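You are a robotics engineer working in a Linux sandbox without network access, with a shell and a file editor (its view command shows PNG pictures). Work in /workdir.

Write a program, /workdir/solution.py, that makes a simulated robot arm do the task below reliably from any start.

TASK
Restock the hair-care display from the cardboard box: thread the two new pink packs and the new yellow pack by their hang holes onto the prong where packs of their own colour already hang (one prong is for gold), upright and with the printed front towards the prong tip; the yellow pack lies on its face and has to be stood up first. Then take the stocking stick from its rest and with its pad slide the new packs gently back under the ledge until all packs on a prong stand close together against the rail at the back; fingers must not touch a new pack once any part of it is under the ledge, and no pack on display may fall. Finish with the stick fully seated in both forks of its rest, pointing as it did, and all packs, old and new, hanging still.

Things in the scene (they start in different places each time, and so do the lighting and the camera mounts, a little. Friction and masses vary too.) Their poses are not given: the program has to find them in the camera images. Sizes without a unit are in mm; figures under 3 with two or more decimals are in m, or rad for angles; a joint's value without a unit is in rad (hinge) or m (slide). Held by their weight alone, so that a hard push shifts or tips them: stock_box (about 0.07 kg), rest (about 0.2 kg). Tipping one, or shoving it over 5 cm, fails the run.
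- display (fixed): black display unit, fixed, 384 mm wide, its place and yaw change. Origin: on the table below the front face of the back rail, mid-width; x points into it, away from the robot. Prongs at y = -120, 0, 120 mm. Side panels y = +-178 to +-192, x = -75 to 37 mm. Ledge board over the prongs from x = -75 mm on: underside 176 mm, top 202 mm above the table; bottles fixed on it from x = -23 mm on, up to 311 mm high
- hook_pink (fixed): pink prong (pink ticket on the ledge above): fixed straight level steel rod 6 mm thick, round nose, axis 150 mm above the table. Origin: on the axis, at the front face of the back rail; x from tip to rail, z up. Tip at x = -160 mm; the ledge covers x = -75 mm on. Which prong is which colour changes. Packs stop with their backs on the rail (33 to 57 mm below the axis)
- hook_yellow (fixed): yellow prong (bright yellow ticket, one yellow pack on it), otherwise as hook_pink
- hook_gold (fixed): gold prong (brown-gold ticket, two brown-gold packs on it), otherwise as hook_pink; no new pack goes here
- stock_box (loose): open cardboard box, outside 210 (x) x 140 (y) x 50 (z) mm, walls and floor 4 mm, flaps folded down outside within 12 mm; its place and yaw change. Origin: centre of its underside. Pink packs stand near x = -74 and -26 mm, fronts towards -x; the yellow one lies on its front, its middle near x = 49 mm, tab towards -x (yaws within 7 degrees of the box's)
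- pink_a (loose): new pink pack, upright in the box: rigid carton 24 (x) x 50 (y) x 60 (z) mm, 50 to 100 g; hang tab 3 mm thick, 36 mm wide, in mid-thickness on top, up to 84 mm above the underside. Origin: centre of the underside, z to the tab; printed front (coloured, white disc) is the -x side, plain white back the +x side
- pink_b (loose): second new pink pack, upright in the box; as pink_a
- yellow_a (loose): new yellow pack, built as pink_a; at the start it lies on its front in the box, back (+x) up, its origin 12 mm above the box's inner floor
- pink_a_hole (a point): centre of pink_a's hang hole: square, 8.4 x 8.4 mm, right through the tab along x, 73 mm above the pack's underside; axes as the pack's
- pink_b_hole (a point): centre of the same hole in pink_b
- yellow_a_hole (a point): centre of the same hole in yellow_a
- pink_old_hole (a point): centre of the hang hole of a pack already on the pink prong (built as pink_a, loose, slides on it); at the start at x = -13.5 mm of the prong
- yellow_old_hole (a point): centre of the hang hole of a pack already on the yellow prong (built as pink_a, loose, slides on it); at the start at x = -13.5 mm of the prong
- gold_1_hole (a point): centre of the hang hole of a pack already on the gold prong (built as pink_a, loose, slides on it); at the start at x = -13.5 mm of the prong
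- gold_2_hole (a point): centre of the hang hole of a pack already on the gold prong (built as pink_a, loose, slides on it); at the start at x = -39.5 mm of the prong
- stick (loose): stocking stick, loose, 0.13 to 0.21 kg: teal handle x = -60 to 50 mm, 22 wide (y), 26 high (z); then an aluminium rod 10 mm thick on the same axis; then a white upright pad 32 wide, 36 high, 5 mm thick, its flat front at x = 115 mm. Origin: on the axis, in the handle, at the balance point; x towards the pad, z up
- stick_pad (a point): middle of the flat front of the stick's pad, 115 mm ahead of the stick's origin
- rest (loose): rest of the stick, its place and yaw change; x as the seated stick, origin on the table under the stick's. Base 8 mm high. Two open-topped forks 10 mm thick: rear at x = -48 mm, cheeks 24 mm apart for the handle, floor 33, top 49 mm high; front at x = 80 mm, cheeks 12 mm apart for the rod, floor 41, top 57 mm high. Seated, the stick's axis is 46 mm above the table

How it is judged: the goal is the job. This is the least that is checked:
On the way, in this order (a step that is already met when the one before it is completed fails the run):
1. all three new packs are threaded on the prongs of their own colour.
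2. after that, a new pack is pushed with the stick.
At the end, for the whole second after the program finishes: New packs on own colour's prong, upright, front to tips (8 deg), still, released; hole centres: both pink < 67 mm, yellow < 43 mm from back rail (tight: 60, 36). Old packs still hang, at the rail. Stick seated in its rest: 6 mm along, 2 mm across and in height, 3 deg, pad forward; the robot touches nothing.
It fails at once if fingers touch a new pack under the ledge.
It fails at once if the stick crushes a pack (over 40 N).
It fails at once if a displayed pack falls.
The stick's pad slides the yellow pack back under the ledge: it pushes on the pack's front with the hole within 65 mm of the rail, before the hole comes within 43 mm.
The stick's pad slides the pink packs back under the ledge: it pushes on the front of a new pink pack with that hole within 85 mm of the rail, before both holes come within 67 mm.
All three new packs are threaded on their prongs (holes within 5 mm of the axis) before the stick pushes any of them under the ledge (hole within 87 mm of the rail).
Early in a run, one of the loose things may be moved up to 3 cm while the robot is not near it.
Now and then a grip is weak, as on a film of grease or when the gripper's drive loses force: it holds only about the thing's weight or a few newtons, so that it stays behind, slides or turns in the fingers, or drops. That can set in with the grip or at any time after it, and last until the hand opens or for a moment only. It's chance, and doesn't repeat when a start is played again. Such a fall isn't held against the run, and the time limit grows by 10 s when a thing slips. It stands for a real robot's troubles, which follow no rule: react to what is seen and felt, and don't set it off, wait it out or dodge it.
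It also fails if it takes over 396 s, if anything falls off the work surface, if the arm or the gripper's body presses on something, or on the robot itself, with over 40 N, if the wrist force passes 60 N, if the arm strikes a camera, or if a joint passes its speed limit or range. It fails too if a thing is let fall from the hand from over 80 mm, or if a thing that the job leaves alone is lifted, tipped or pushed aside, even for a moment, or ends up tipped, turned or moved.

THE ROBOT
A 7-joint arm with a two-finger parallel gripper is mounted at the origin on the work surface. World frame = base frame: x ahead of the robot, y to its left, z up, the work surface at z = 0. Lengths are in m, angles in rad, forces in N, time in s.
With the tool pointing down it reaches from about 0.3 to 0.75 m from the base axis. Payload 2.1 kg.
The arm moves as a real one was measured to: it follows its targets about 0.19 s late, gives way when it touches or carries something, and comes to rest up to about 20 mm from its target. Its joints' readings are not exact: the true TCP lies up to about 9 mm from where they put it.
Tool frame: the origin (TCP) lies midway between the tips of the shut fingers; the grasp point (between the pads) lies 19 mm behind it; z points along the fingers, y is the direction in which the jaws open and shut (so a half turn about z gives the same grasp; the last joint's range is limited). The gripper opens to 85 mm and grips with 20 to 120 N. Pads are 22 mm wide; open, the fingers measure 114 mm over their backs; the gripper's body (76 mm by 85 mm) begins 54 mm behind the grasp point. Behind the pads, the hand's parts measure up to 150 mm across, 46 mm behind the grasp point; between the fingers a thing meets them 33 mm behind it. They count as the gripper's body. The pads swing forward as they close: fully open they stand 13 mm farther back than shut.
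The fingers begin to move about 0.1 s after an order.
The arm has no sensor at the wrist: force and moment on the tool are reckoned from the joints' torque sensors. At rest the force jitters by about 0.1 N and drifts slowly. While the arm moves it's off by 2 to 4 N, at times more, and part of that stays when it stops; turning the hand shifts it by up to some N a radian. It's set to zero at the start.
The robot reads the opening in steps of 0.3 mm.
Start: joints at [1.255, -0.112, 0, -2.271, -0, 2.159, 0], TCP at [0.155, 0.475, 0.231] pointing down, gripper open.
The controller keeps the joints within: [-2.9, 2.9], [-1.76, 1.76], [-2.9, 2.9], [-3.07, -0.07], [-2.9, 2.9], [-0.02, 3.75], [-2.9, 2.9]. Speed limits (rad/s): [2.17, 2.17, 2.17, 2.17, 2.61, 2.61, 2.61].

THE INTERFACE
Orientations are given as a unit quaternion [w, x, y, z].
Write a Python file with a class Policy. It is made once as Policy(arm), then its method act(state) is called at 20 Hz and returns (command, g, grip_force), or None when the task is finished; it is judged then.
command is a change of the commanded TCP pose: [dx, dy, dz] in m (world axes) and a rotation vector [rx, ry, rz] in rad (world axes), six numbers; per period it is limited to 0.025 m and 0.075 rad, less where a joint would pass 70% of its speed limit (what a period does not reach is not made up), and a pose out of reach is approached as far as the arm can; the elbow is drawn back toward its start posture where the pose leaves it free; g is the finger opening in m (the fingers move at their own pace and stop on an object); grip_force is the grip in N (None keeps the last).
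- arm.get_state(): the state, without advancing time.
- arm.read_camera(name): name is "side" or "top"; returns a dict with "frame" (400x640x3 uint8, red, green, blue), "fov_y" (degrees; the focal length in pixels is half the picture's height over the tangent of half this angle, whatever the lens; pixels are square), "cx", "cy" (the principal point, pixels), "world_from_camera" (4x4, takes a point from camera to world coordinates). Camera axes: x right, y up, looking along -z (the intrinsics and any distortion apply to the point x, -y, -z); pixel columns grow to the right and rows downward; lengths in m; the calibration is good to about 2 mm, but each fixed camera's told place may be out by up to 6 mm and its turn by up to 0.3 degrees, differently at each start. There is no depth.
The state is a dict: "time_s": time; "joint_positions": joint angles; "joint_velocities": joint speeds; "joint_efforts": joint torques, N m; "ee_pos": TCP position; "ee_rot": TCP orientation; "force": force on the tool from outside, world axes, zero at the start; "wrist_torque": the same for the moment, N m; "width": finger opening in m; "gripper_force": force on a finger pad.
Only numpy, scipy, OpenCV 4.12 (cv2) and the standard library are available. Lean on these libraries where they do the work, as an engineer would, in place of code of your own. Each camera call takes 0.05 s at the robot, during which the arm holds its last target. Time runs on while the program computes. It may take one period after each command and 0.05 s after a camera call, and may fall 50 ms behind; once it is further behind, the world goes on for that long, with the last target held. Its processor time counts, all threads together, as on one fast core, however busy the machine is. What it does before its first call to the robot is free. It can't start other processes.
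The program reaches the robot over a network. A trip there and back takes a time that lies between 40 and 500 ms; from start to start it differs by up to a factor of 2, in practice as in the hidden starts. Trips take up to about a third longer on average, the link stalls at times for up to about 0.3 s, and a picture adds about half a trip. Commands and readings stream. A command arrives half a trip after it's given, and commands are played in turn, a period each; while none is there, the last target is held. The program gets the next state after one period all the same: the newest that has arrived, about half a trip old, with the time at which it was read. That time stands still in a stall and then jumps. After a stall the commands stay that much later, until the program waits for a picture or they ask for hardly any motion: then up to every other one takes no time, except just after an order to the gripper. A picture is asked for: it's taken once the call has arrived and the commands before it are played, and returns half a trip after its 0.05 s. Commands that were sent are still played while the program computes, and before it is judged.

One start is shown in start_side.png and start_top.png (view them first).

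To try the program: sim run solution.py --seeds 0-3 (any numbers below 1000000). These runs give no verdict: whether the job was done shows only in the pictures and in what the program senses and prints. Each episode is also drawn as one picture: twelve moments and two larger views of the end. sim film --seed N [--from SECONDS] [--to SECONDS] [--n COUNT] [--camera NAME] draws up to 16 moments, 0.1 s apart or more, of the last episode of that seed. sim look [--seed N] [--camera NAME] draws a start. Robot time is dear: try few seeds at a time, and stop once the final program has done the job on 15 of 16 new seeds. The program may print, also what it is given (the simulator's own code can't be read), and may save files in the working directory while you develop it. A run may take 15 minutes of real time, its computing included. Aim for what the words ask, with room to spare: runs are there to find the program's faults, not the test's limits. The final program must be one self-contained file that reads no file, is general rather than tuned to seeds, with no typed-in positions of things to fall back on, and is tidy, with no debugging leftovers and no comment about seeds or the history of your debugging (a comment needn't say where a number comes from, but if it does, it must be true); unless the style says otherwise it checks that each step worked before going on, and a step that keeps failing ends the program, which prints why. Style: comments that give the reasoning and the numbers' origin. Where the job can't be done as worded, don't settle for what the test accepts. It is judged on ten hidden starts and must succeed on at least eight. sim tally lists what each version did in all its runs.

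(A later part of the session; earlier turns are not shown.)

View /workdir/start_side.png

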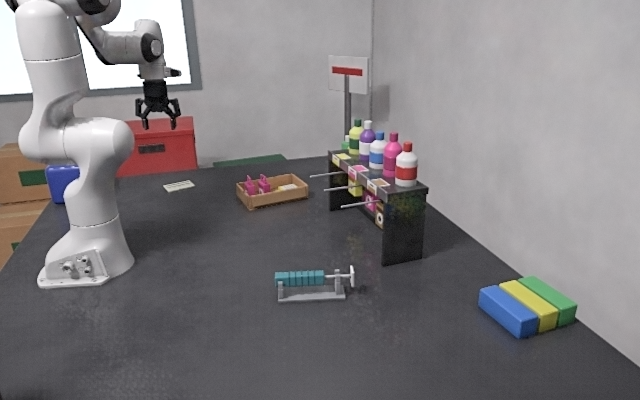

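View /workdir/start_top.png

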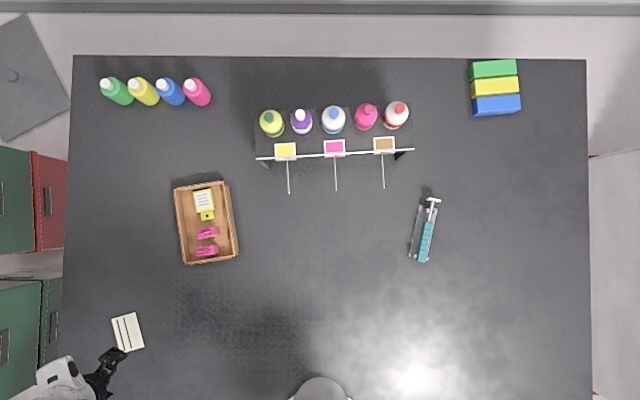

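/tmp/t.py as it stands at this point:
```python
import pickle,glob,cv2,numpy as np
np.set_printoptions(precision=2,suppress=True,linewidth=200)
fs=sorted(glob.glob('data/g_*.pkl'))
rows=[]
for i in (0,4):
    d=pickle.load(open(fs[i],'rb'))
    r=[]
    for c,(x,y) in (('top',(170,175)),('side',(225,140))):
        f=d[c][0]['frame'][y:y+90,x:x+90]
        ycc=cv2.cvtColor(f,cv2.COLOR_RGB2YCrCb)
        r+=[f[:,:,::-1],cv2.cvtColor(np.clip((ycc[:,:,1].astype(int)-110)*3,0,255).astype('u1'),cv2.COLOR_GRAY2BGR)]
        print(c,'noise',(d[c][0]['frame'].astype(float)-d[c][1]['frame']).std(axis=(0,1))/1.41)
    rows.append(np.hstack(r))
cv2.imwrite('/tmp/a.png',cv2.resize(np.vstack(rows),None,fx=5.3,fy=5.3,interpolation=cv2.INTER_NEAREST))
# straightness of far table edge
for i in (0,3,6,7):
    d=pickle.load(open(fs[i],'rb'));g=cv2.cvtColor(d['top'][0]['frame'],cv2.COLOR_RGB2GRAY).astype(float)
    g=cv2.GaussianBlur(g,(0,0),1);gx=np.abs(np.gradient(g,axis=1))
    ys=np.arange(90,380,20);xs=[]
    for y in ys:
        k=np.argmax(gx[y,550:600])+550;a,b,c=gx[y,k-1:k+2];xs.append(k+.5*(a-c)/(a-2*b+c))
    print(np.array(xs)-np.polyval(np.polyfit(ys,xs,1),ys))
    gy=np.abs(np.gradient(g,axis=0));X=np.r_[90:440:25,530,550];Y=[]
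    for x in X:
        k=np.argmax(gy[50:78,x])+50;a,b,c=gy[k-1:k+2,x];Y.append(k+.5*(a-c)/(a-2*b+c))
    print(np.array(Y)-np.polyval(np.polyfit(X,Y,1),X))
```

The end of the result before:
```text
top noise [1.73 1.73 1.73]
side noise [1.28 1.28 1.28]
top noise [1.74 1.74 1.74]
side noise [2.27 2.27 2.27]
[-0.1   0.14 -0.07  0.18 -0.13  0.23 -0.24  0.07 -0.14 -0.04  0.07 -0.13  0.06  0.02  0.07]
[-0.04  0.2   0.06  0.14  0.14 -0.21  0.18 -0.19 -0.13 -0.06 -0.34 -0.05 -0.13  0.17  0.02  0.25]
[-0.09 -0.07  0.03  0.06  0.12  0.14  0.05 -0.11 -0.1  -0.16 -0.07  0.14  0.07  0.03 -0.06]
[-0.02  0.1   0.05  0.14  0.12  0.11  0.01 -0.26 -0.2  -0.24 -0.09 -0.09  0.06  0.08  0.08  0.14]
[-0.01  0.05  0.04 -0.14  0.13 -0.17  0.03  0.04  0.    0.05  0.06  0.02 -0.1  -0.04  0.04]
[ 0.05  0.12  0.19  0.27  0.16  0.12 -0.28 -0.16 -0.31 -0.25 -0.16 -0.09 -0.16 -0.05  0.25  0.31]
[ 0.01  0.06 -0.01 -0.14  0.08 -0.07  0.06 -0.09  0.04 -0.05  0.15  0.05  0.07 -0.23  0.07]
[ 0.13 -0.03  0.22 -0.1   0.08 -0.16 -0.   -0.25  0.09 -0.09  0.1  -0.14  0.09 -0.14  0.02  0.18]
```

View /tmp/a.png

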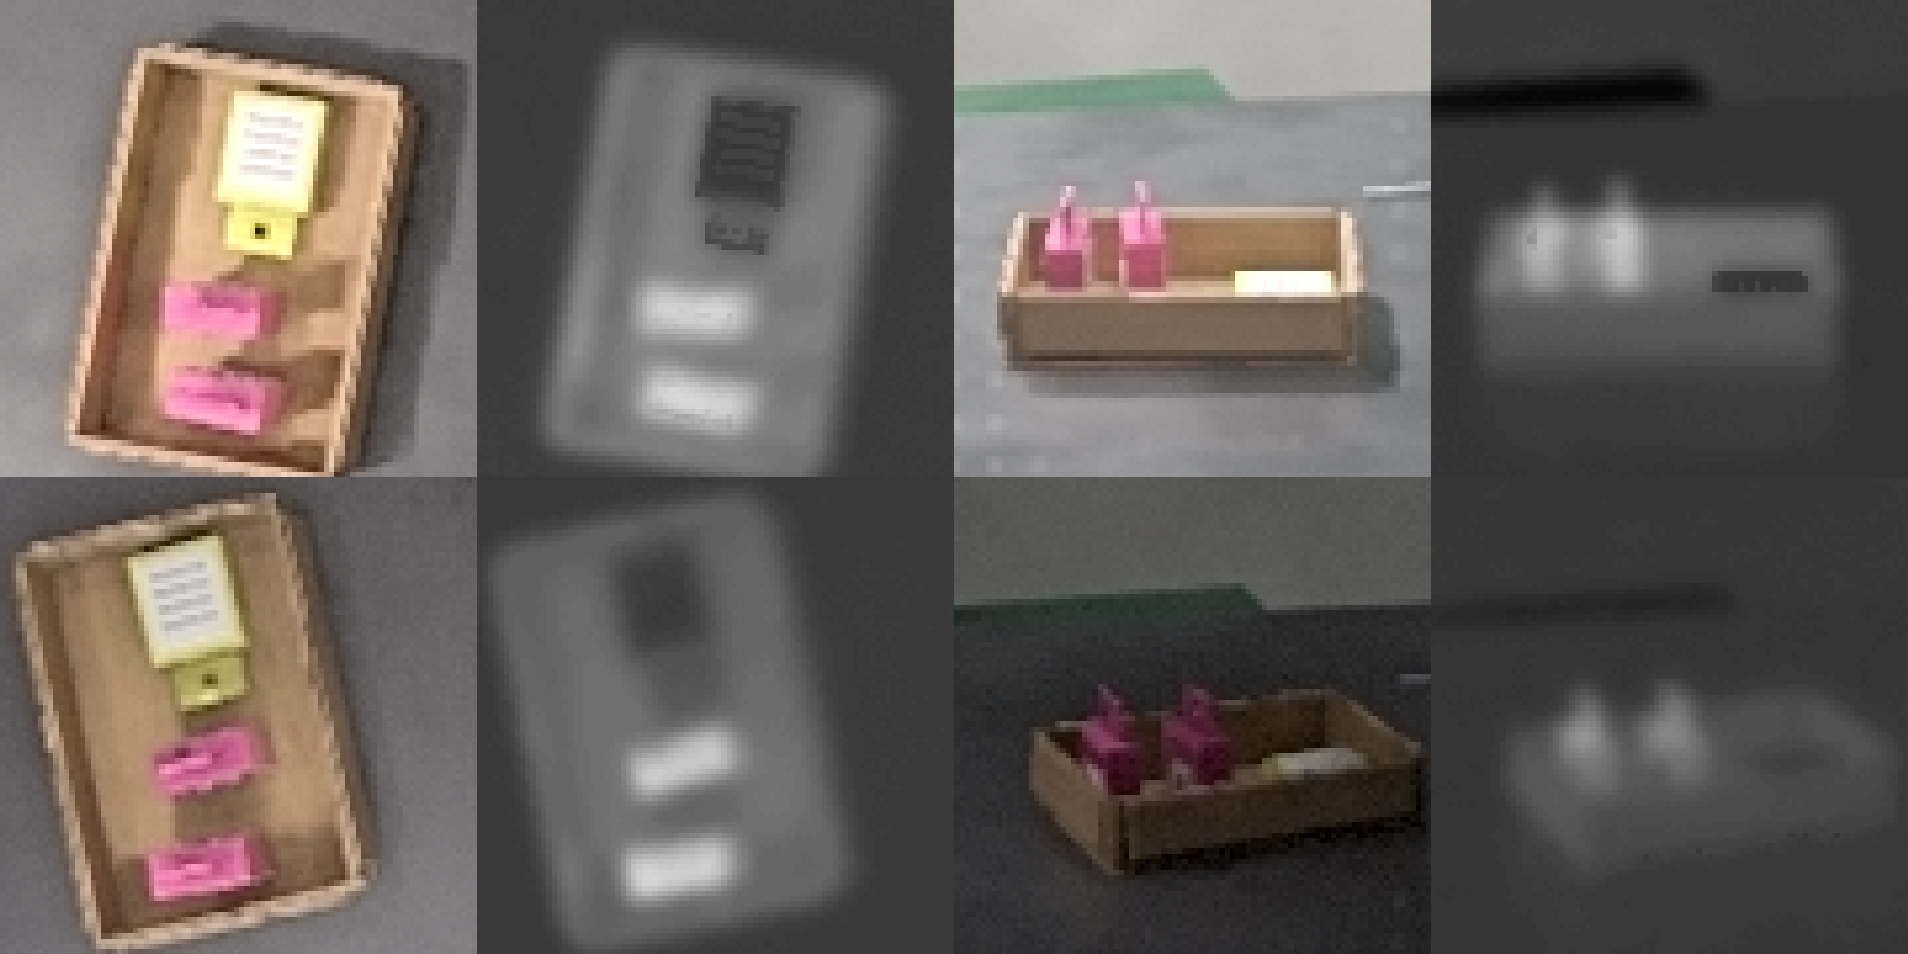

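```bash
cd /workdir; cat > ex1.py <<'E'
import numpy as np, pickle
from scipy.spatial.transform import Rotation as Ro
def tool(yaw,tilt): return Ro.from_euler('z',yaw)*Ro.from_euler('y',-tilt)*Ro.from_euler('x',np.pi)
class Policy:
    def __init__(s, arm):
        s.arm=arm; s.gen=None; s.log=[]; s.pics=[]; s.g=0.085; s.tag=''
    def act(s, st):
        s.st=st
        if s.gen is None:
            s.p=st['ee_pos'].copy(); s.R=Ro.from_quat(st['ee_rot'],scalar_first=True); s.gen=s.run()
        try: p,R=next(s.gen)
        except StopIteration:
            pickle.dump((s.log,s.pics),open('data/ex1.pkl','wb')); return None
        c=np.r_[p-s.p,(R*s.R.inv()).as_rotvec()]; s.p,s.R=p,R
        s.log.append((s.tag,st,p,R.as_quat()))
        return c,s.g,40
    def move(s,p,R,T,lin=False):
        p0,R0=s.p,s.R; rv=(R*R0.inv()).as_rotvec(); n=int(T*20)
        for i in range(1,n+1):
            u=i/n; u=u if lin else u*u*(3-2*u)
            yield p0+u*(np.array(p)-p0), Ro.from_rotvec(u*rv)*R0
    def wait(s,T):
        for i in range(int(T*20)): yield s.p,s.R
    def snap(s):
        s.pics.append((s.arm.read_camera('top'),s.arm.read_camera('side'),s.arm.get_state()))
    def run(s):
        s.snap()
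        R=tool(0,np.pi/4)
        s.tag='m1'; yield from s.move([0.42,0.3,0.17],R,3); yield from s.wait(1.5); s.snap()
        s.tag='m2'; P=np.array([0.52,0.0,0.13]); yield from s.move(P,R,2.5); yield from s.wait(1.5); s.snap()
        s.g=0.05; yield from s.wait(1); s.snap()
        s.g=0.0; yield from s.wait(1); s.snap()
        for k in range(3):
            s.tag='ramp%d'%k; d=np.eye(3)[k]*0.015
            for e in (1,-1,0):
                yield from s.move(P+e*d,R,3 if e==-1 else 1.5,True); yield from s.wait(.5)
        s.tag='down'; yield from s.move([0.48,0,0.04],R,1.5); yield from s.wait(1); s.snap()
        s.tag='touch'
        f0=s.st['force'].copy()
        while s.st['force'][2]-f0[2]<12 and s.p[2]>-0.05:
            yield s.p-[0,0,0.00075],s.R
        yield from s.wait(1); s.snap()
        s.tag='up'; yield from s.move([0.48,0,0.06],R,2); yield from s.wait(1)
E
time sim run ex1.py --seeds 0
cat > /tmp/t.py <<'E'
import pickle,numpy as np
from scipy.spatial.transform import Rotation as Ro
np.set_printoptions(precision=2,suppress=True,linewidth=200)
log,pics=pickle.load(open('data/ex1.pkl','rb'))
for i,(tag,st,p,q) in enumerate(log):
    if i%5==0:
        e=(Ro.from_quat(st['ee_rot'],scalar_first=True)*Ro.from_quat(q).inv()).as_rotvec()
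        print(tag,'%.2f'%st['time_s'],p*1e3,st['ee_pos']*1e3,np.degrees(e),st['force'],'%.1f'%(st['width']*1e3), st['joint_positions'] if i%30==0 else '')
E
python3 /tmp/t.py
```

```text
seed 0: ran (48.58 s)
  peaks (forces smoothed over 0.04 s; joint_speed as a share of its limit): {'wrist_N': 20.67, 'joint_speed': 0.64}
seed 0 drawn, picture: /workdir/pics/film_13_0.png
1 run
m1 0.00 [155.4  474.82 229.47] [155.18 474.96 229.52] [-0.02  0.03  0.06] [0. 0. 0.] 85.5 [ 1.25 -0.11  0.   -2.27 -0.    2.16  0.  ]
m1 0.80 [162.6  470.06 227.85] [155.19 474.96 229.52] [-0.79  1.09  1.9 ] [-0.04 -0.04  0.04] 85.5 
m1 1.05 [178.62 459.48 224.25] [155.27 474.8  229.38] [-2.52  3.46  6.  ] [-0.08  0.07  0.11] 85.0 
m1 1.28 [201.63 444.27 219.08] [161.36 473.64 225.06] [-4.4   6.43 10.44] [-0.05 -0.05  1.11] 85.0 
m1 1.55 [229.8  425.67 212.75] [182.22 464.52 217.58] [-5.82  7.95 12.99] [-0.3   0.82 -0.21] 85.0 
m1 1.78 [261.27 404.87 205.68] [206.3  449.63 213.09] [-6.92  9.19 15.27] [ 0.75  1.22 -0.73] 85.0 
m1 2.05 [294.21 383.11 198.27] [239.48 427.57 206.45] [-7.23  9.45 15.72] [ 1.71  1.04 -0.96] 85.0 [ 1.13 -0.22 -0.01 -2.51 -0.24  2.46  0.38]
m1 2.30 [326.78 361.59 190.95] [272.36 404.79 199.25] [-7.38  9.47 15.82] [-0.43  1.13  0.55] 85.0 
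m1 2.52 [357.15 341.52 184.13] [301.49 383.99 192.79] [-7.53  9.43 15.97] [ 1.94 -1.54  0.94] 85.0 
m1 2.80 [383.47 324.13 178.21] [335.94 357.14 187.87] [-6.65  7.6  13.49] [ 1.98 -2.12  1.17] 85.0 
m1 3.04 [403.91 310.63 173.62] [362.44 334.13 184.62] [-5.87  5.89 11.2 ] [ 3.56 -1.    2.23] 85.0 
m1 3.30 [416.63 302.23 170.76] [381.83 314.73 175.73] [-3.9   4.6   8.11] [ 2.05 -3.21  2.59] 85.0 
m1 3.55 [420. 300. 170.] [398.59 304.28 170.83] [-1.83  2.87  4.33] [ 0.43 -2.3   2.94] 85.0 [ 0.5  -0.18  0.23 -2.66 -1.45  2.74  1.96]
m1 3.80 [420. 300. 170.] [408.29 300.18 168.12] [-0.66  1.41  1.53] [ 1.15 -3.69  2.16] 85.0 
m1 4.03 [420. 300. 170.] [411.98 298.3  167.37] [-0.31  1.23  0.78] [ 0.83 -3.2   2.75] 85.0 
m1 4.30 [420. 300. 170.] [413.64 296.62 167.69] [-0.27  1.21  0.57] [ 1.59 -3.09  2.55] 85.0 
m1 4.56 [420. 300. 170.] [413.42 297.02 167.81] [-0.2   1.25  0.63] [ 1.57 -3.2   2.55] 85.0 
m1 4.80 [420. 300. 170.] [413.36 297.08 167.8 ] [-0.19  1.26  0.64] [ 1.43 -3.25  2.54] 85.0 
m2 5.05 [420.12 299.64 169.95] [413.34 297.07 167.75] [-0.19  1.27  0.64] [ 1.36 -3.3   2.56] 85.0 [ 0.54 -0.14  0.17 -2.64 -1.52  2.7   2.08]
m2 5.96 [423.97 288.08 168.41] [413.27 297.1  167.69] [-0.19  1.29  0.64] [ 1.38 -3.35  2.51] 85.0 
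m2 6.21 [432.39 262.83 165.04] [415.64 294.57 168.04] [-0.3   1.04  0.65] [ 1.88 -3.23  2.27] 85.0 
m2 6.42 [444.17 227.5  160.33] [423.79 284.75 168.64] [-0.69  0.32  0.43] [ 1.89 -2.99  2.88] 85.0 
m2 6.70 [458.1  185.69 154.76] [436.83 257.27 163.7 ] [-1.2  -0.29  0.32] [ 2.28 -1.51  2.86] 85.0 
m2 6.94 [473.  141.  148.8] [450.54 220.57 157.24] [-1.28 -0.25  0.35] [ 1.31 -2.52  3.54] 85.0 
m2 7.18 [487.65  97.04 142.94] [463.94 177.88 152.89] [-1.24 -0.42  0.4 ] [ 2.34 -2.28  3.62] 85.0 [ 0.46 -0.14 -0.1  -2.67 -2.03  2.83  2.28]
m2 7.45 [500.87  57.39 137.65] [473.46 127.55 147.75] [-1.17 -0.63  0.33] [ 2.88 -5.28  1.56] 85.0 
m2 7.70 [511.45  25.66 133.42] [485.76  85.16 144.1 ] [-0.93 -0.97  0.42] [ 3.28 -2.46  2.45] 85.0 
m2 7.96 [518.18   5.45 130.73] [498.66  45.1  138.72] [-0.75 -0.98  0.26] [ 2.09 -4.29  2.89] 85.0 
m2 8.20 [520.   0. 130.] [505.34  24.67 135.16] [-0.71 -0.63 -0.52] [ 2.82 -3.49  3.63] 85.0 
m2 8.46 [520.   0. 130.] [508.91  22.68 134.62] [-0.5  -0.63 -0.51] [ 1.95 -3.64  4.34] 85.0 
m2 8.71 [520.   0. 130.] [510.4   22.14 134.59] [-0.51 -0.63 -0.52] [ 1.96 -3.72  4.14] 85.0 [ 0.98 -0.05 -0.97 -2.53 -2.87  2.97  2.85]
m2 8.92 [520.   0. 130.] [510.49  22.08 134.58] [-0.51 -0.62 -0.52] [ 1.95 -3.69  4.12] 85.0 
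m2 9.21 [520.   0. 130.] [510.49  21.96 134.57] [-0.51 -0.62 -0.53] [ 1.78 -3.86  4.11] 85.0 
m2 9.42 [520.   0. 130.] [510.48  21.98 134.57] [-0.51 -0.62 -0.53] [ 1.86 -3.83  4.07] 85.0 
m2 9.69 [520.   0. 130.] [510.49  21.98 134.57] [-0.51 -0.62 -0.53] [ 1.88 -3.8   4.13] 85.0 
m2 10.61 [520.   0. 130.] [510.49  21.98 134.57] [-0.51 -0.62 -0.53] [ 1.81 -3.9   4.14] 85.0 
m2 10.88 [520.   0. 130.] [510.48  21.98 134.57] [-0.51 -0.62 -0.53] [ 1.82 -3.84  4.29] 59.8 [ 0.98 -0.05 -0.98 -2.53 -2.87  2.97  2.85]
m2 11.12 [520.   0. 130.] [510.48  21.98 134.57] [-0.51 -0.62 -0.53] [ 1.85 -3.87  4.23] 50.0 
m2 11.38 [520.   0. 130.] [510.49  21.98 134.57] [-0.51 -0.62 -0.53] [ 1.75 -3.86  4.21] 50.0 
m2 12.27 [520.   0. 130.] [510.48  21.98 134.57] [-0.51 -0.62 -0.53] [ 1.81 -3.89  4.18] 50.0 
m2 12.51 [520.   0. 130.] [510.48  21.98 134.57] [-0.51 -0.62 -0.53] [ 1.9  -3.74  4.15] 16.6 
m2 12.77 [520.   0. 130.] [510.48  21.98 134.57] [-0.51 -0.62 -0.53] [ 1.88 -3.8   4.24] 0.0 
ramp0 13.00 [520.5   0.  130. ] [510.48  21.98 134.57] [-0.51 -0.62 -0.53] [ 1.9  -3.81  4.22] 0.0 [ 0.98 -0.05 -0.98 -2.53 -2.87  2.97  2.85]
ramp0 13.90 [523.   0. 130.] [510.48  21.98 134.57] [-0.51 -0.62 -0.53] [ 1.84 -3.79  4.28] 0.0 
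ramp0 14.12 [525.5   0.  130. ] [511.15  20.83 134.02] [-0.4  -0.54 -0.68] [ 1.69 -3.42  4.25] 0.0 
ramp0 14.39 [528.   0. 130.] [513.57  21.09 132.72] [-0.18 -0.42 -0.7 ] [ 1.44 -3.93  4.34] 0.0 
ramp0 14.63 [530.5   0.  130. ] [516.51  21.45 131.67] [-0.02 -0.36 -0.84] [ 1.45 -4.78  3.65] 0.0 
ramp0 14.89 [533.   0. 130.] [518.72  20.98 132.34] [-0.73 -0.02 -1.32] [ 1.99 -4.27  3.49] 0.0 
ramp0 15.15 [535.   0. 130.] [520.27  21.34 133.14] [-0.7   0.59 -1.1 ] [ 0.96 -4.52  3.37] 0.0 [ 1.59 -0.11 -1.63 -2.51 -2.68  2.98  2.59]
ramp0 15.39 [535.   0. 130.] [525.64  23.72 135.87] [-0.51  0.4  -0.73] [ 1.39 -5.07  3.15] 0.0 
ramp0 15.63 [534.5   0.  130. ] [528.97  24.46 136.49] [-0.53  0.23 -0.58] [ 1.86 -4.93  2.95] 0.0 
ramp0 15.90 [532.   0. 130.] [528.99  21.64 133.88] [-0.62  0.4  -0.69] [ 1.8  -3.89  2.86] 0.0 
ramp0 16.14 [529.5   0.  130. ] [528.13  21.48 132.45] [-0.49  0.39 -0.61] [ 1.87 -3.4   2.92] 0.0 
ramp0 16.39 [527.   0. 130.] [526.01  22.05 131.69] [-0.22  0.33 -0.5 ] [ 1.45 -3.71  3.25] 0.0 
ramp0 16.64 [524.5   0.  130. ] [523.93  22.75 131.45] [-0.02  0.26 -0.42] [ 1.91 -3.08  2.86] 0.0 [ 1.48 -0.51 -1.61 -2.59 -2.36  2.75  1.94]
ramp0 16.90 [522.   0. 130.] [521.99  23.27 131.38] [ 0.12  0.2  -0.37] [ 2.5  -3.54  2.62] 0.0 
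ramp0 17.15 [519.5   0.  130. ] [519.72  23.59 131.21] [ 0.17  0.18 -0.35] [ 2.24 -3.73  3.02] 0.0 
ramp0 17.38 [517.   0. 130.] [517.59  23.75 131.09] [ 0.24  0.16 -0.33] [ 2.41 -4.31  2.66] 0.0 
ramp0 17.65 [514.5   0.  130. ] [514.96  23.97 131.02] [ 0.3   0.15 -0.31] [ 1.66 -5.32  1.34] 0.0 
ramp0 17.89 [512.   0. 130.] [512.63  24.12 130.98] [ 0.35  0.14 -0.3 ] [ 1.57 -4.21  1.5 ] 0.0 
ramp0 18.12 [509.5   0.  130. ] [510.42  24.23 130.93] [ 0.38  0.14 -0.29] [ 2.32 -4.17  2.25] 0.0 [ 1.41 -0.63 -1.57 -2.66 -2.34  2.67  1.84]
ramp0 18.38 [507.   0. 130.] [507.85  24.33 130.87] [ 0.42  0.17 -0.3 ] [ 2.12 -4.88  2.09] 0.0 
ramp0 18.65 [505.   0. 130.] [505.07  24.42 130.79] [ 0.45  0.21 -0.32] [ 2.3  -4.76  2.53] 0.0 
ramp0 18.90 [505.   0. 130.] [502.52  24.49 130.71] [ 0.48  0.26 -0.34] [ 2.67 -5.09  2.18] 0.0 
ramp0 19.14 [505.5   0.  130. ] [500.79  24.42 130.6 ] [ 0.5   0.3  -0.36] [ 2.91 -5.27  2.24] 0.0 
ramp0 19.40 [508.   0. 130.] [500.72  24.47 130.67] [ 0.49  0.29 -0.35] [ 2.77 -5.24  2.1 ] 0.0 
ramp0 19.65 [510.5   0.  130. ] [500.78  24.35 130.67] [ 0.47  0.29 -0.37] [ 2.98 -4.92  2.37] 0.0 [ 1.37 -0.65 -1.54 -2.69 -2.34  2.66  1.83]
ramp0 19.89 [513.   0. 130.] [500.94  23.96 130.65] [ 0.41  0.27 -0.42] [ 2.84 -4.87  2.44] 0.0 
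ramp0 20.14 [515.5   0.  130. ] [501.2   23.51 130.71] [ 0.32  0.23 -0.46] [ 2.8  -4.48  2.59] 0.0 
ramp0 20.38 [518.   0. 130.] [502.23  22.85 131.42] [ 0.27  0.16 -0.52] [ 2.67 -5.07  2.44] 0.0 
ramp0 20.65 [520.   0. 130.] [504.62  22.24 132.78] [ 0.22  0.02 -0.57] [ 3.55 -4.85  2.13] 0.0 
ramp0 20.89 [520.   0. 130.] [507.04  22.34 132.95] [ 0.2  -0.   -0.58] [ 2.91 -4.76  2.57] 0.0 
ramp1 21.12 [520.    0.5 130. ] [508.6   22.45 133.07] [ 0.19 -0.03 -0.56] [ 2.74 -4.56  2.57] 0.0 [ 1.39 -0.66 -1.55 -2.67 -2.33  2.65  1.81]
ramp1 21.40 [520.   3. 130.] [508.84  22.37 133.14] [ 0.2  -0.04 -0.56] [ 2.73 -4.36  2.87] 0.0 
ramp1 21.64 [520.    5.5 130. ] [509.17  23.08 133.32] [ 0.23 -0.06 -0.58] [ 2.84 -4.29  2.2 ] 0.0 
ramp1 21.90 [520.   8. 130.] [509.48  25.67 133.27] [ 0.21 -0.05 -0.51] [ 3.19 -4.15  2.76] 0.0 
ramp1 22.14 [520.   10.5 130. ] [509.62  27.93 133.09] [ 0.16 -0.02 -0.42] [ 2.94 -4.07  2.79] 0.0 
ramp1 22.38 [520.  13. 130.] [509.69  30.15 132.91] [ 0.12  0.01 -0.31] [ 2.9  -3.53  2.78] 0.0 
ramp1 22.64 [520.  15. 130.] [509.71  31.59 132.8 ] [ 0.09  0.03 -0.24] [ 2.86 -3.84  2.69] 0.0 [ 1.41 -0.67 -1.55 -2.67 -2.31  2.62  1.81]
ramp1 22.88 [520.  15. 130.] [509.7   33.46 132.64] [ 0.07  0.07 -0.15] [ 3.   -3.07  2.8 ] 0.0 
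ramp1 23.14 [520.   14.5 130. ] [509.66  36.2  132.46] [0.04 0.12 0.01] [ 3.2  -4.28  2.95] 0.0 
ramp1 23.40 [520.  12. 130.] [509.62  36.81 132.44] [0.04 0.12 0.07] [ 2.67 -4.    2.94] 0.0 
ramp1 23.65 [520.    9.5 130. ] [509.63  36.81 132.44] [0.04 0.12 0.07] [ 2.62 -4.1   2.95] 0.0 
ramp1 23.89 [520.   7. 130.] [509.64  36.8  132.45] [0.04 0.12 0.07] [ 2.63 -4.05  2.86] 0.0 
ramp1 24.06 [520.    4.5 130. ] [509.94  36.51 132.6 ] [0.03 0.1  0.04] [ 2.74 -4.    2.42] 0.0 [ 1.43 -0.67 -1.55 -2.67 -2.31  2.62  1.81]
ramp1 24.38 [520.   2. 130.] [510.65  34.48 132.21] [ 0.04  0.13 -0.19] [ 3.39 -4.42  3.1 ] 0.0 
ramp1 24.65 [520.   -0.5 130. ] [511.08  32.88 131.82] [ 0.05  0.16 -0.38] [ 2.52 -3.73  3.46] 0.0 
ramp1 24.88 [520.  -3. 130.] [511.24  30.48 131.55] [ 0.05  0.19 -0.65] [ 1.69 -3.48  3.26] 0.0 
ramp1 25.15 [520.   -5.5 130. ] [511.31  27.24 131.26] [ 0.03  0.22 -0.99] [ 2.3  -3.55  2.68] 0.0 
ramp1 25.39 [520.  -8. 130.] [511.33  24.22 130.93] [-0.13  0.26 -1.16] [ 2.51 -3.72  2.71] 0.0 
ramp1 25.62 [520.  -10.5 130. ] [511.34  21.35 130.64] [-0.31  0.3  -1.27] [ 2.27 -3.81  3.35] 0.0 [ 1.41 -0.67 -1.56 -2.67 -2.31  2.62  1.8 ]
ramp1 25.78 [520. -13. 130.] [511.38  19.59 130.54] [-0.37  0.32 -1.33] [ 2.17 -3.71  4.19] 0.0 
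ramp1 26.15 [520. -15. 130.] [511.46  15.63 130.41] [-0.43  0.37 -1.43] [ 2.33 -4.1   4.38] 0.0 
ramp1 26.38 [520. -15. 130.] [511.5   13.18 130.35] [-0.45  0.4  -1.48] [ 1.74 -4.46  3.66] 0.0 
ramp1 26.62 [520.  -14.5 130. ] [511.53  10.67 130.28] [-0.47  0.42 -1.54] [ 1.41 -5.06  3.39] 0.0 
ramp1 26.87 [520. -12. 130.] [511.61   9.72 130.42] [-0.41  0.43 -1.5 ] [ 1.41 -5.23  3.37] 0.0 
ramp1 27.14 [520.   -9.5 130. ] [511.69  10.26 130.65] [-0.32  0.41 -1.38] [ 1.63 -5.17  3.11] 0.0 [ 1.38 -0.7  -1.57 -2.67 -2.31  2.62  1.75]
ramp1 27.40 [520.  -7. 130.] [511.81  10.88 130.98] [-0.2   0.38 -1.32] [ 2.09 -5.01  3.01] 0.0 
ramp1 27.64 [520.   -4.5 130. ] [511.9   11.34 131.22] [-0.08  0.36 -1.31] [ 1.83 -4.85  3.09] 0.0 
ramp1 27.87 [520.  -2. 130.] [511.94  11.6  131.36] [-0.01  0.34 -1.31] [ 1.65 -4.98  3.13] 0.0 
ramp1 28.15 [520.   0. 130.] [511.94  12.84 131.44] [ 0.03  0.34 -1.18] [ 1.71 -4.86  3.04] 0.0 
ramp1 28.40 [520.   0. 130.] [511.86  15.83 131.44] [ 0.03  0.34 -0.85] [ 2.13 -4.81  3.4 ] 0.0 
ramp2 28.42 [520.    0.  130.5] [511.85  16.03 131.44] [ 0.03  0.34 -0.83] [ 1.96 -4.84  3.28] 0.0 [ 1.39 -0.71 -1.57 -2.67 -2.31  2.62  1.75]
ramp2 28.89 [520.   0. 133.] [511.73  19.61 131.44] [ 0.03  0.34 -0.43] [ 2.87 -4.15  3.  ] 0.0 
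ramp2 29.14 [520.    0.  135.5] [511.73  19.6  131.43] [ 0.03  0.34 -0.43] [ 2.84 -4.17  3.01] 0.0 
ramp2 29.38 [520.   0. 138.] [511.88  20.08 131.86] [ 0.02  0.29 -0.37] [ 2.72 -4.24  2.78] 0.0 
ramp2 29.64 [520.    0.  140.5] [512.48  22.54 133.91] [ 0.09  0.14 -0.21] [ 2.52 -4.11  2.08] 0.0 
ramp2 29.90 [520.   0. 143.] [512.93  25.25 136.03] [ 0.31  0.1  -0.21] [ 2.25 -3.17  2.21] 0.0 
ramp2 30.11 [520.   0. 145.] [513.58  26.02 138.32] [ 0.47  0.   -0.36] [ 2.47 -3.81  2.61] 0.0 [ 1.39 -0.71 -1.55 -2.67 -2.29  2.62  1.75]
ramp2 30.38 [520.   0. 145.] [514.65  25.6  141.78] [ 0.67 -0.19 -0.69] [ 3.07 -3.22  2.38] 0.0 
ramp2 30.62 [520.    0.  144.5] [515.55  25.41 144.85] [ 0.78 -0.34 -0.91] [ 3.3  -3.7   2.83] 0.0 
ramp2 30.89 [520.   0. 142.] [516.02  24.88 146.34] [ 0.71 -0.43 -1.  ] [ 3.1  -3.59  3.77] 0.0 
ramp2 31.13 [520.    0.  139.5] [516.    24.69 146.24] [ 0.63 -0.43 -0.99] [ 3.19 -3.6   3.68] 0.0 
ramp2 31.39 [520.   0. 137.] [515.95  24.46 146.08] [ 0.55 -0.41 -0.99] [ 3.4  -3.55  3.61] 0.0 
ramp2 31.63 [520.    0.  134.5] [515.91  24.29 145.96] [ 0.5  -0.4  -0.99] [ 3.28 -3.64  3.7 ] 0.0 [ 1.37 -0.7  -1.52 -2.67 -2.27  2.62  1.75]
ramp2 31.82 [520.   0. 132.] [515.77  23.73 145.49] [ 0.49 -0.35 -1.05] [ 3.29 -3.57  4.07] 0.0 
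ramp2 32.14 [520.    0.  129.5] [514.56  21.09 142.45] [ 0.56 -0.01 -1.37] [ 3.62 -3.89  4.25] 0.0 
ramp2 32.36 [520.   0. 127.] [513.7   21.06 139.84] [ 0.49  0.2  -1.25] [ 3.15 -3.43  4.46] 0.0 
ramp2 32.65 [520.    0.  124.5] [512.55  21.28 136.19] [ 0.29  0.4  -0.93] [ 3.02 -4.69  4.21] 0.0 
ramp2 32.89 [520.   0. 122.] [511.62  21.31 133.22] [ 0.12  0.56 -0.67] [ 1.76 -4.16  4.85] 0.0 
ramp2 33.12 [520.    0.  119.5] [510.7   21.35 130.39] [-0.05  0.72 -0.42] [ 1.65 -3.78  5.19] 0.0 [ 1.4  -0.7  -1.57 -2.67 -2.29  2.62  1.75]
ramp2 33.40 [520.   0. 117.] [509.61  21.38 127.07] [-0.24  0.9  -0.13] [ 2.64 -3.54  5.06] 0.0 
ramp2 33.62 [520.   0. 115.] [508.81  21.26 124.48] [-0.42  1.03  0.08] [ 2.33 -3.48  4.15] 0.0 
ramp2 33.90 [520.   0. 115.] [508.22  20.82 121.26] [-0.73  1.14  0.24] [ 2.22 -3.76  4.75] 0.0 
ramp2 34.14 [520.    0.  115.5] [507.96  20.77 118.75] [-0.79  1.16  0.28] [ 2.08 -3.74  4.42] 0.0 
ramp2 34.39 [520.   0. 118.] [507.94  21.02 117.71] [-0.7   1.17  0.25] [ 2.4  -3.96  4.15] 0.0 
ramp2 34.64 [520.    0.  120.5] [508.    21.23 117.81] [-0.64  1.16  0.24] [ 2.36 -4.08  4.45] 0.0 [ 1.44 -0.71 -1.62 -2.67 -2.33  2.6   1.75]
ramp2 34.89 [520.   0. 123.] [507.99  21.23 117.81] [-0.64  1.16  0.24] [ 2.36 -4.01  4.51] 0.0 
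ramp2 35.15 [520.    0.  125.5] [508.28  21.28 118.12] [-0.65  1.12  0.25] [ 2.38 -4.13  3.96] 0.0 
ramp2 35.37 [520.   0. 128.] [509.46  22.59 120.06] [-0.68  0.89  0.41] [ 2.14 -4.47  3.82] 0.0 
ramp2 35.62 [520.   0. 130.] [510.93  24.36 122.67] [-0.73  0.59  0.62] [ 1.81 -5.05  3.3 ] 0.0 
ramp2 35.89 [520.   0. 130.] [512.07  24.59 125.86] [-0.59  0.37  0.43] [ 0.92 -4.99  3.74] 0.0 
down 36.14 [519.87   0.   129.71] [512.99  24.37 128.57] [-0.46  0.21  0.2 ] [ 1.64 -4.74  4.66] 0.0 [ 1.42 -0.71 -1.59 -2.66 -2.32  2.6   1.75]
down 36.38 [515.84   0.   120.64] [513.1   24.24 128.85] [-0.45  0.19  0.17] [ 1.87 -4.69  4.45] 0.0 
down 36.64 [507.81   0.   102.57] [513.1   24.24 128.85] [-0.45  0.19  0.17] [ 1.89 -4.69  4.42] 0.0 
down 36.88 [498.     0.    80.51] [509.44  21.9  123.51] [-0.62  0.49  0.25] [ 3.46 -4.21  5.54] 0.0 
down 37.13 [488.64   0.    59.44] [498.37  17.13 103.29] [-1.08  0.79  0.24] [ 2.93 -4.48  4.57] 0.0 
down 37.37 [481.94   0.    44.37] [488.81  17.13  82.49] [-1.15  0.86  0.27] [ 3.22 -5.75  4.09] 0.0 
down 37.62 [480.   0.  40.] [479.64  17.48  62.01] [-0.99  0.94  0.29] [ 3.17 -5.7   3.07] 0.0 [ 1.52 -0.78 -1.79 -2.72 -2.57  2.5   1.88]
down 37.88 [480.   0.  40.] [473.33  18.48  47.52] [-0.73  1.05  0.28] [ 1.87 -4.96  4.09] 0.0 
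down 38.14 [480.   0.  40.] [472.18  19.81  44.63] [-0.51  1.09  0.27] [ 2.11 -4.8   3.5 ] 0.0 
down 38.39 [480.   0.  40.] [472.26  20.56  44.73] [-0.36  1.04  0.23] [ 2.68 -5.05  3.66] 0.0 
touch 38.65 [480.     0.    39.25] [472.31  21.13  44.78] [-0.25  1.    0.2 ] [ 2.65 -4.87  3.33] 0.0 
touch 39.53 [480.    0.   35.5] [472.25  21.83  44.66] [-0.1   0.98  0.16] [ 2.8  -4.55  3.31] 0.0 
touch 39.79 [480.     0.    31.75] [471.2   21.77  42.31] [-0.11  1.03  0.22] [ 2.75 -4.15  4.11] 0.0 [ 1.57 -0.81 -1.87 -2.73 -2.65  2.47  1.93]
touch 40.03 [480.   0.  28.] [469.85  21.65  38.45] [-0.25  1.11  0.22] [ 3.05 -3.54  3.37] 0.0 
touch 40.29 [480.     0.    24.25] [468.5   21.39  34.39] [-0.44  1.17  0.22] [ 2.62 -3.76  3.49] 0.0 
touch 40.53 [480.    0.   20.5] [467.79  20.83  30.87] [-0.61  1.21  0.21] [ 2.55 -3.    3.73] 0.0 
touch 40.77 [480.     0.    16.75] [467.65  20.11  27.52] [-0.77  1.21  0.22] [ 2.3  -2.4   3.78] 0.0 
touch 41.04 [480.   0.  13.] [467.65  19.89  23.7 ] [-0.85  1.21  0.23] [ 1.54 -2.18  4.28] 0.0 
touch 41.29 [480.     0.     9.25] [467.68  19.84  20.1 ] [-0.84  1.21  0.23] [ 2.29 -2.58  3.87] 0.0 [ 1.64 -0.82 -1.95 -2.72 -2.71  2.44  1.97]
touch 41.54 [480.    0.    5.5] [467.73  19.79  16.43] [-0.84  1.21  0.23] [ 2.32 -1.93  3.44] 0.0 
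touch 41.76 [480.     0.     1.75] [467.79  19.78  13.24] [-0.83  1.2   0.23] [ 2.17 -1.86  3.28] 0.0 
touch 42.02 [480.   0.  -2.] [467.85  19.77   9.31] [-0.83  1.2   0.24] [ 2.44 -2.41  2.86] 0.0 
touch 42.27 [480.     0.    -5.75] [468.04  19.85   7.92] [-0.85  1.08  0.32] [-5.92 -5.92 14.35] -0.0 
touch 42.53 [480.     0.    -5.75] [467.97  19.85   7.85] [-0.89  0.81  0.49] [-7.98 -6.57 19.18] -0.0 
touch 42.78 [480.     0.    -5.75] [467.92  19.85   7.84] [-0.93  0.6   0.58] [-7.87 -6.45 19.79] -0.0 [ 1.68 -0.85 -2.   -2.71 -2.77  2.41  1.99]
touch 43.03 [480.     0.    -5.75] [467.92  19.85   7.84] [-0.93  0.59  0.58] [-7.99 -6.46 19.96] -0.0 
touch 43.29 [480.     0.    -5.75] [467.92  19.85   7.84] [-0.93  0.59  0.58] [-7.96 -6.44 19.87] -0.0 
up 44.27 [480.     0.    -2.92] [467.92  19.85   7.84] [-0.93  0.59  0.58] [-8.   -6.44 19.88] -0.0 
up 44.52 [480.     0.     4.52] [467.92  19.86   7.84] [-0.93  0.59  0.58] [-7.93 -6.44 19.79] -0.0 
up 44.78 [480.     0.    15.05] [467.94  19.91   7.89] [-0.93  0.58  0.59] [-7.57 -6.84 17.65] -0.0 
up 45.02 [480.     0.    27.12] [468.51  20.27   8.55] [-0.92  0.51  0.61] [ 2.73 -3.58  2.52] -0.0 [ 1.68 -0.85 -2.   -2.71 -2.77  2.41  1.99]
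up 45.27 [480.    0.   39.2] [473.45  25.38  16.47] [-0.36  0.15  0.29] [ 2.58 -4.27  1.37] 0.0 
up 45.52 [480.     0.    49.73] [479.68  26.12  29.49] [ 0.34 -0.43 -0.45] [ 2.24 -4.41  1.87] 0.0 
up 45.74 [480.     0.    57.17] [481.14  25.46  40.8 ] [ 0.67 -0.58 -0.72] [ 1.9  -3.93  3.11] 0.0 
up 46.02 [480.   0.  60.] [480.66  25.29  52.5 ] [ 0.74 -0.65 -0.83] [ 1.67 -2.97  2.35] 0.0 
up 46.27 [480.   0.  60.] [480.22  25.02  59.45] [ 0.74 -0.69 -0.92] [ 1.7  -3.75  3.18] 0.0 
up 46.52 [480.   0.  60.] [479.61  24.47  61.83] [ 0.6  -0.7  -0.92] [ 1.31 -4.07  2.53] 0.0 [ 1.55 -0.76 -1.8  -2.73 -2.63  2.48  1.99]
up 46.77 [480.   0.  60.] [479.31  24.51  61.74] [ 0.58 -0.67 -0.91] [ 1.65 -4.2   2.59] 0.0 
up 47.00 [480.   0.  60.] [479.3   24.51  61.74] [ 0.58 -0.67 -0.91] [ 1.68 -4.14  2.68] 0.0 

real	0m36.274s
user	0m0.031s
sys	0m0.004s
```

View /workdir/pics/film_13_0.png

```bash
cd /workdir; cat > /tmp/t.py <<'E'
import pickle,numpy as np,cv2
log,pics=pickle.load(open('data/ex1.pkl','rb'))
def pr(c,P):
    T=np.linalg.inv(c['world_from_camera']);q=T[:3,:3]@P+T[:3,3];f=200/np.tan(np.radians(c['fov_y'])/2)
    return np.array([c['cx']+f*q[0]/-q[2],c['cy']+f*q[1]/q[2]])
rows=[]
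for k in (0,1):
    r=[]
    for i in (1,2,3,4,6):
        c=pics[i][k];u=pr(c,pics[i][2]['ee_pos']);x,y=u.astype(int)-[45,40]
        im=cv2.resize(c['frame'][y:y+90,x:x+76,::-1],None,fx=5,fy=5,interpolation=cv2.INTER_CUBIC)
        cv2.circle(im,tuple(((u-[x,y]+.5)*5).astype(int)),3,(0,0,255),-1);r.append(im)
    rows.append(np.hstack(r))
cv2.imwrite('/tmp/a.png',np.vstack(rows))
E
python3 /tmp/t.py
```

View /tmp/a.png

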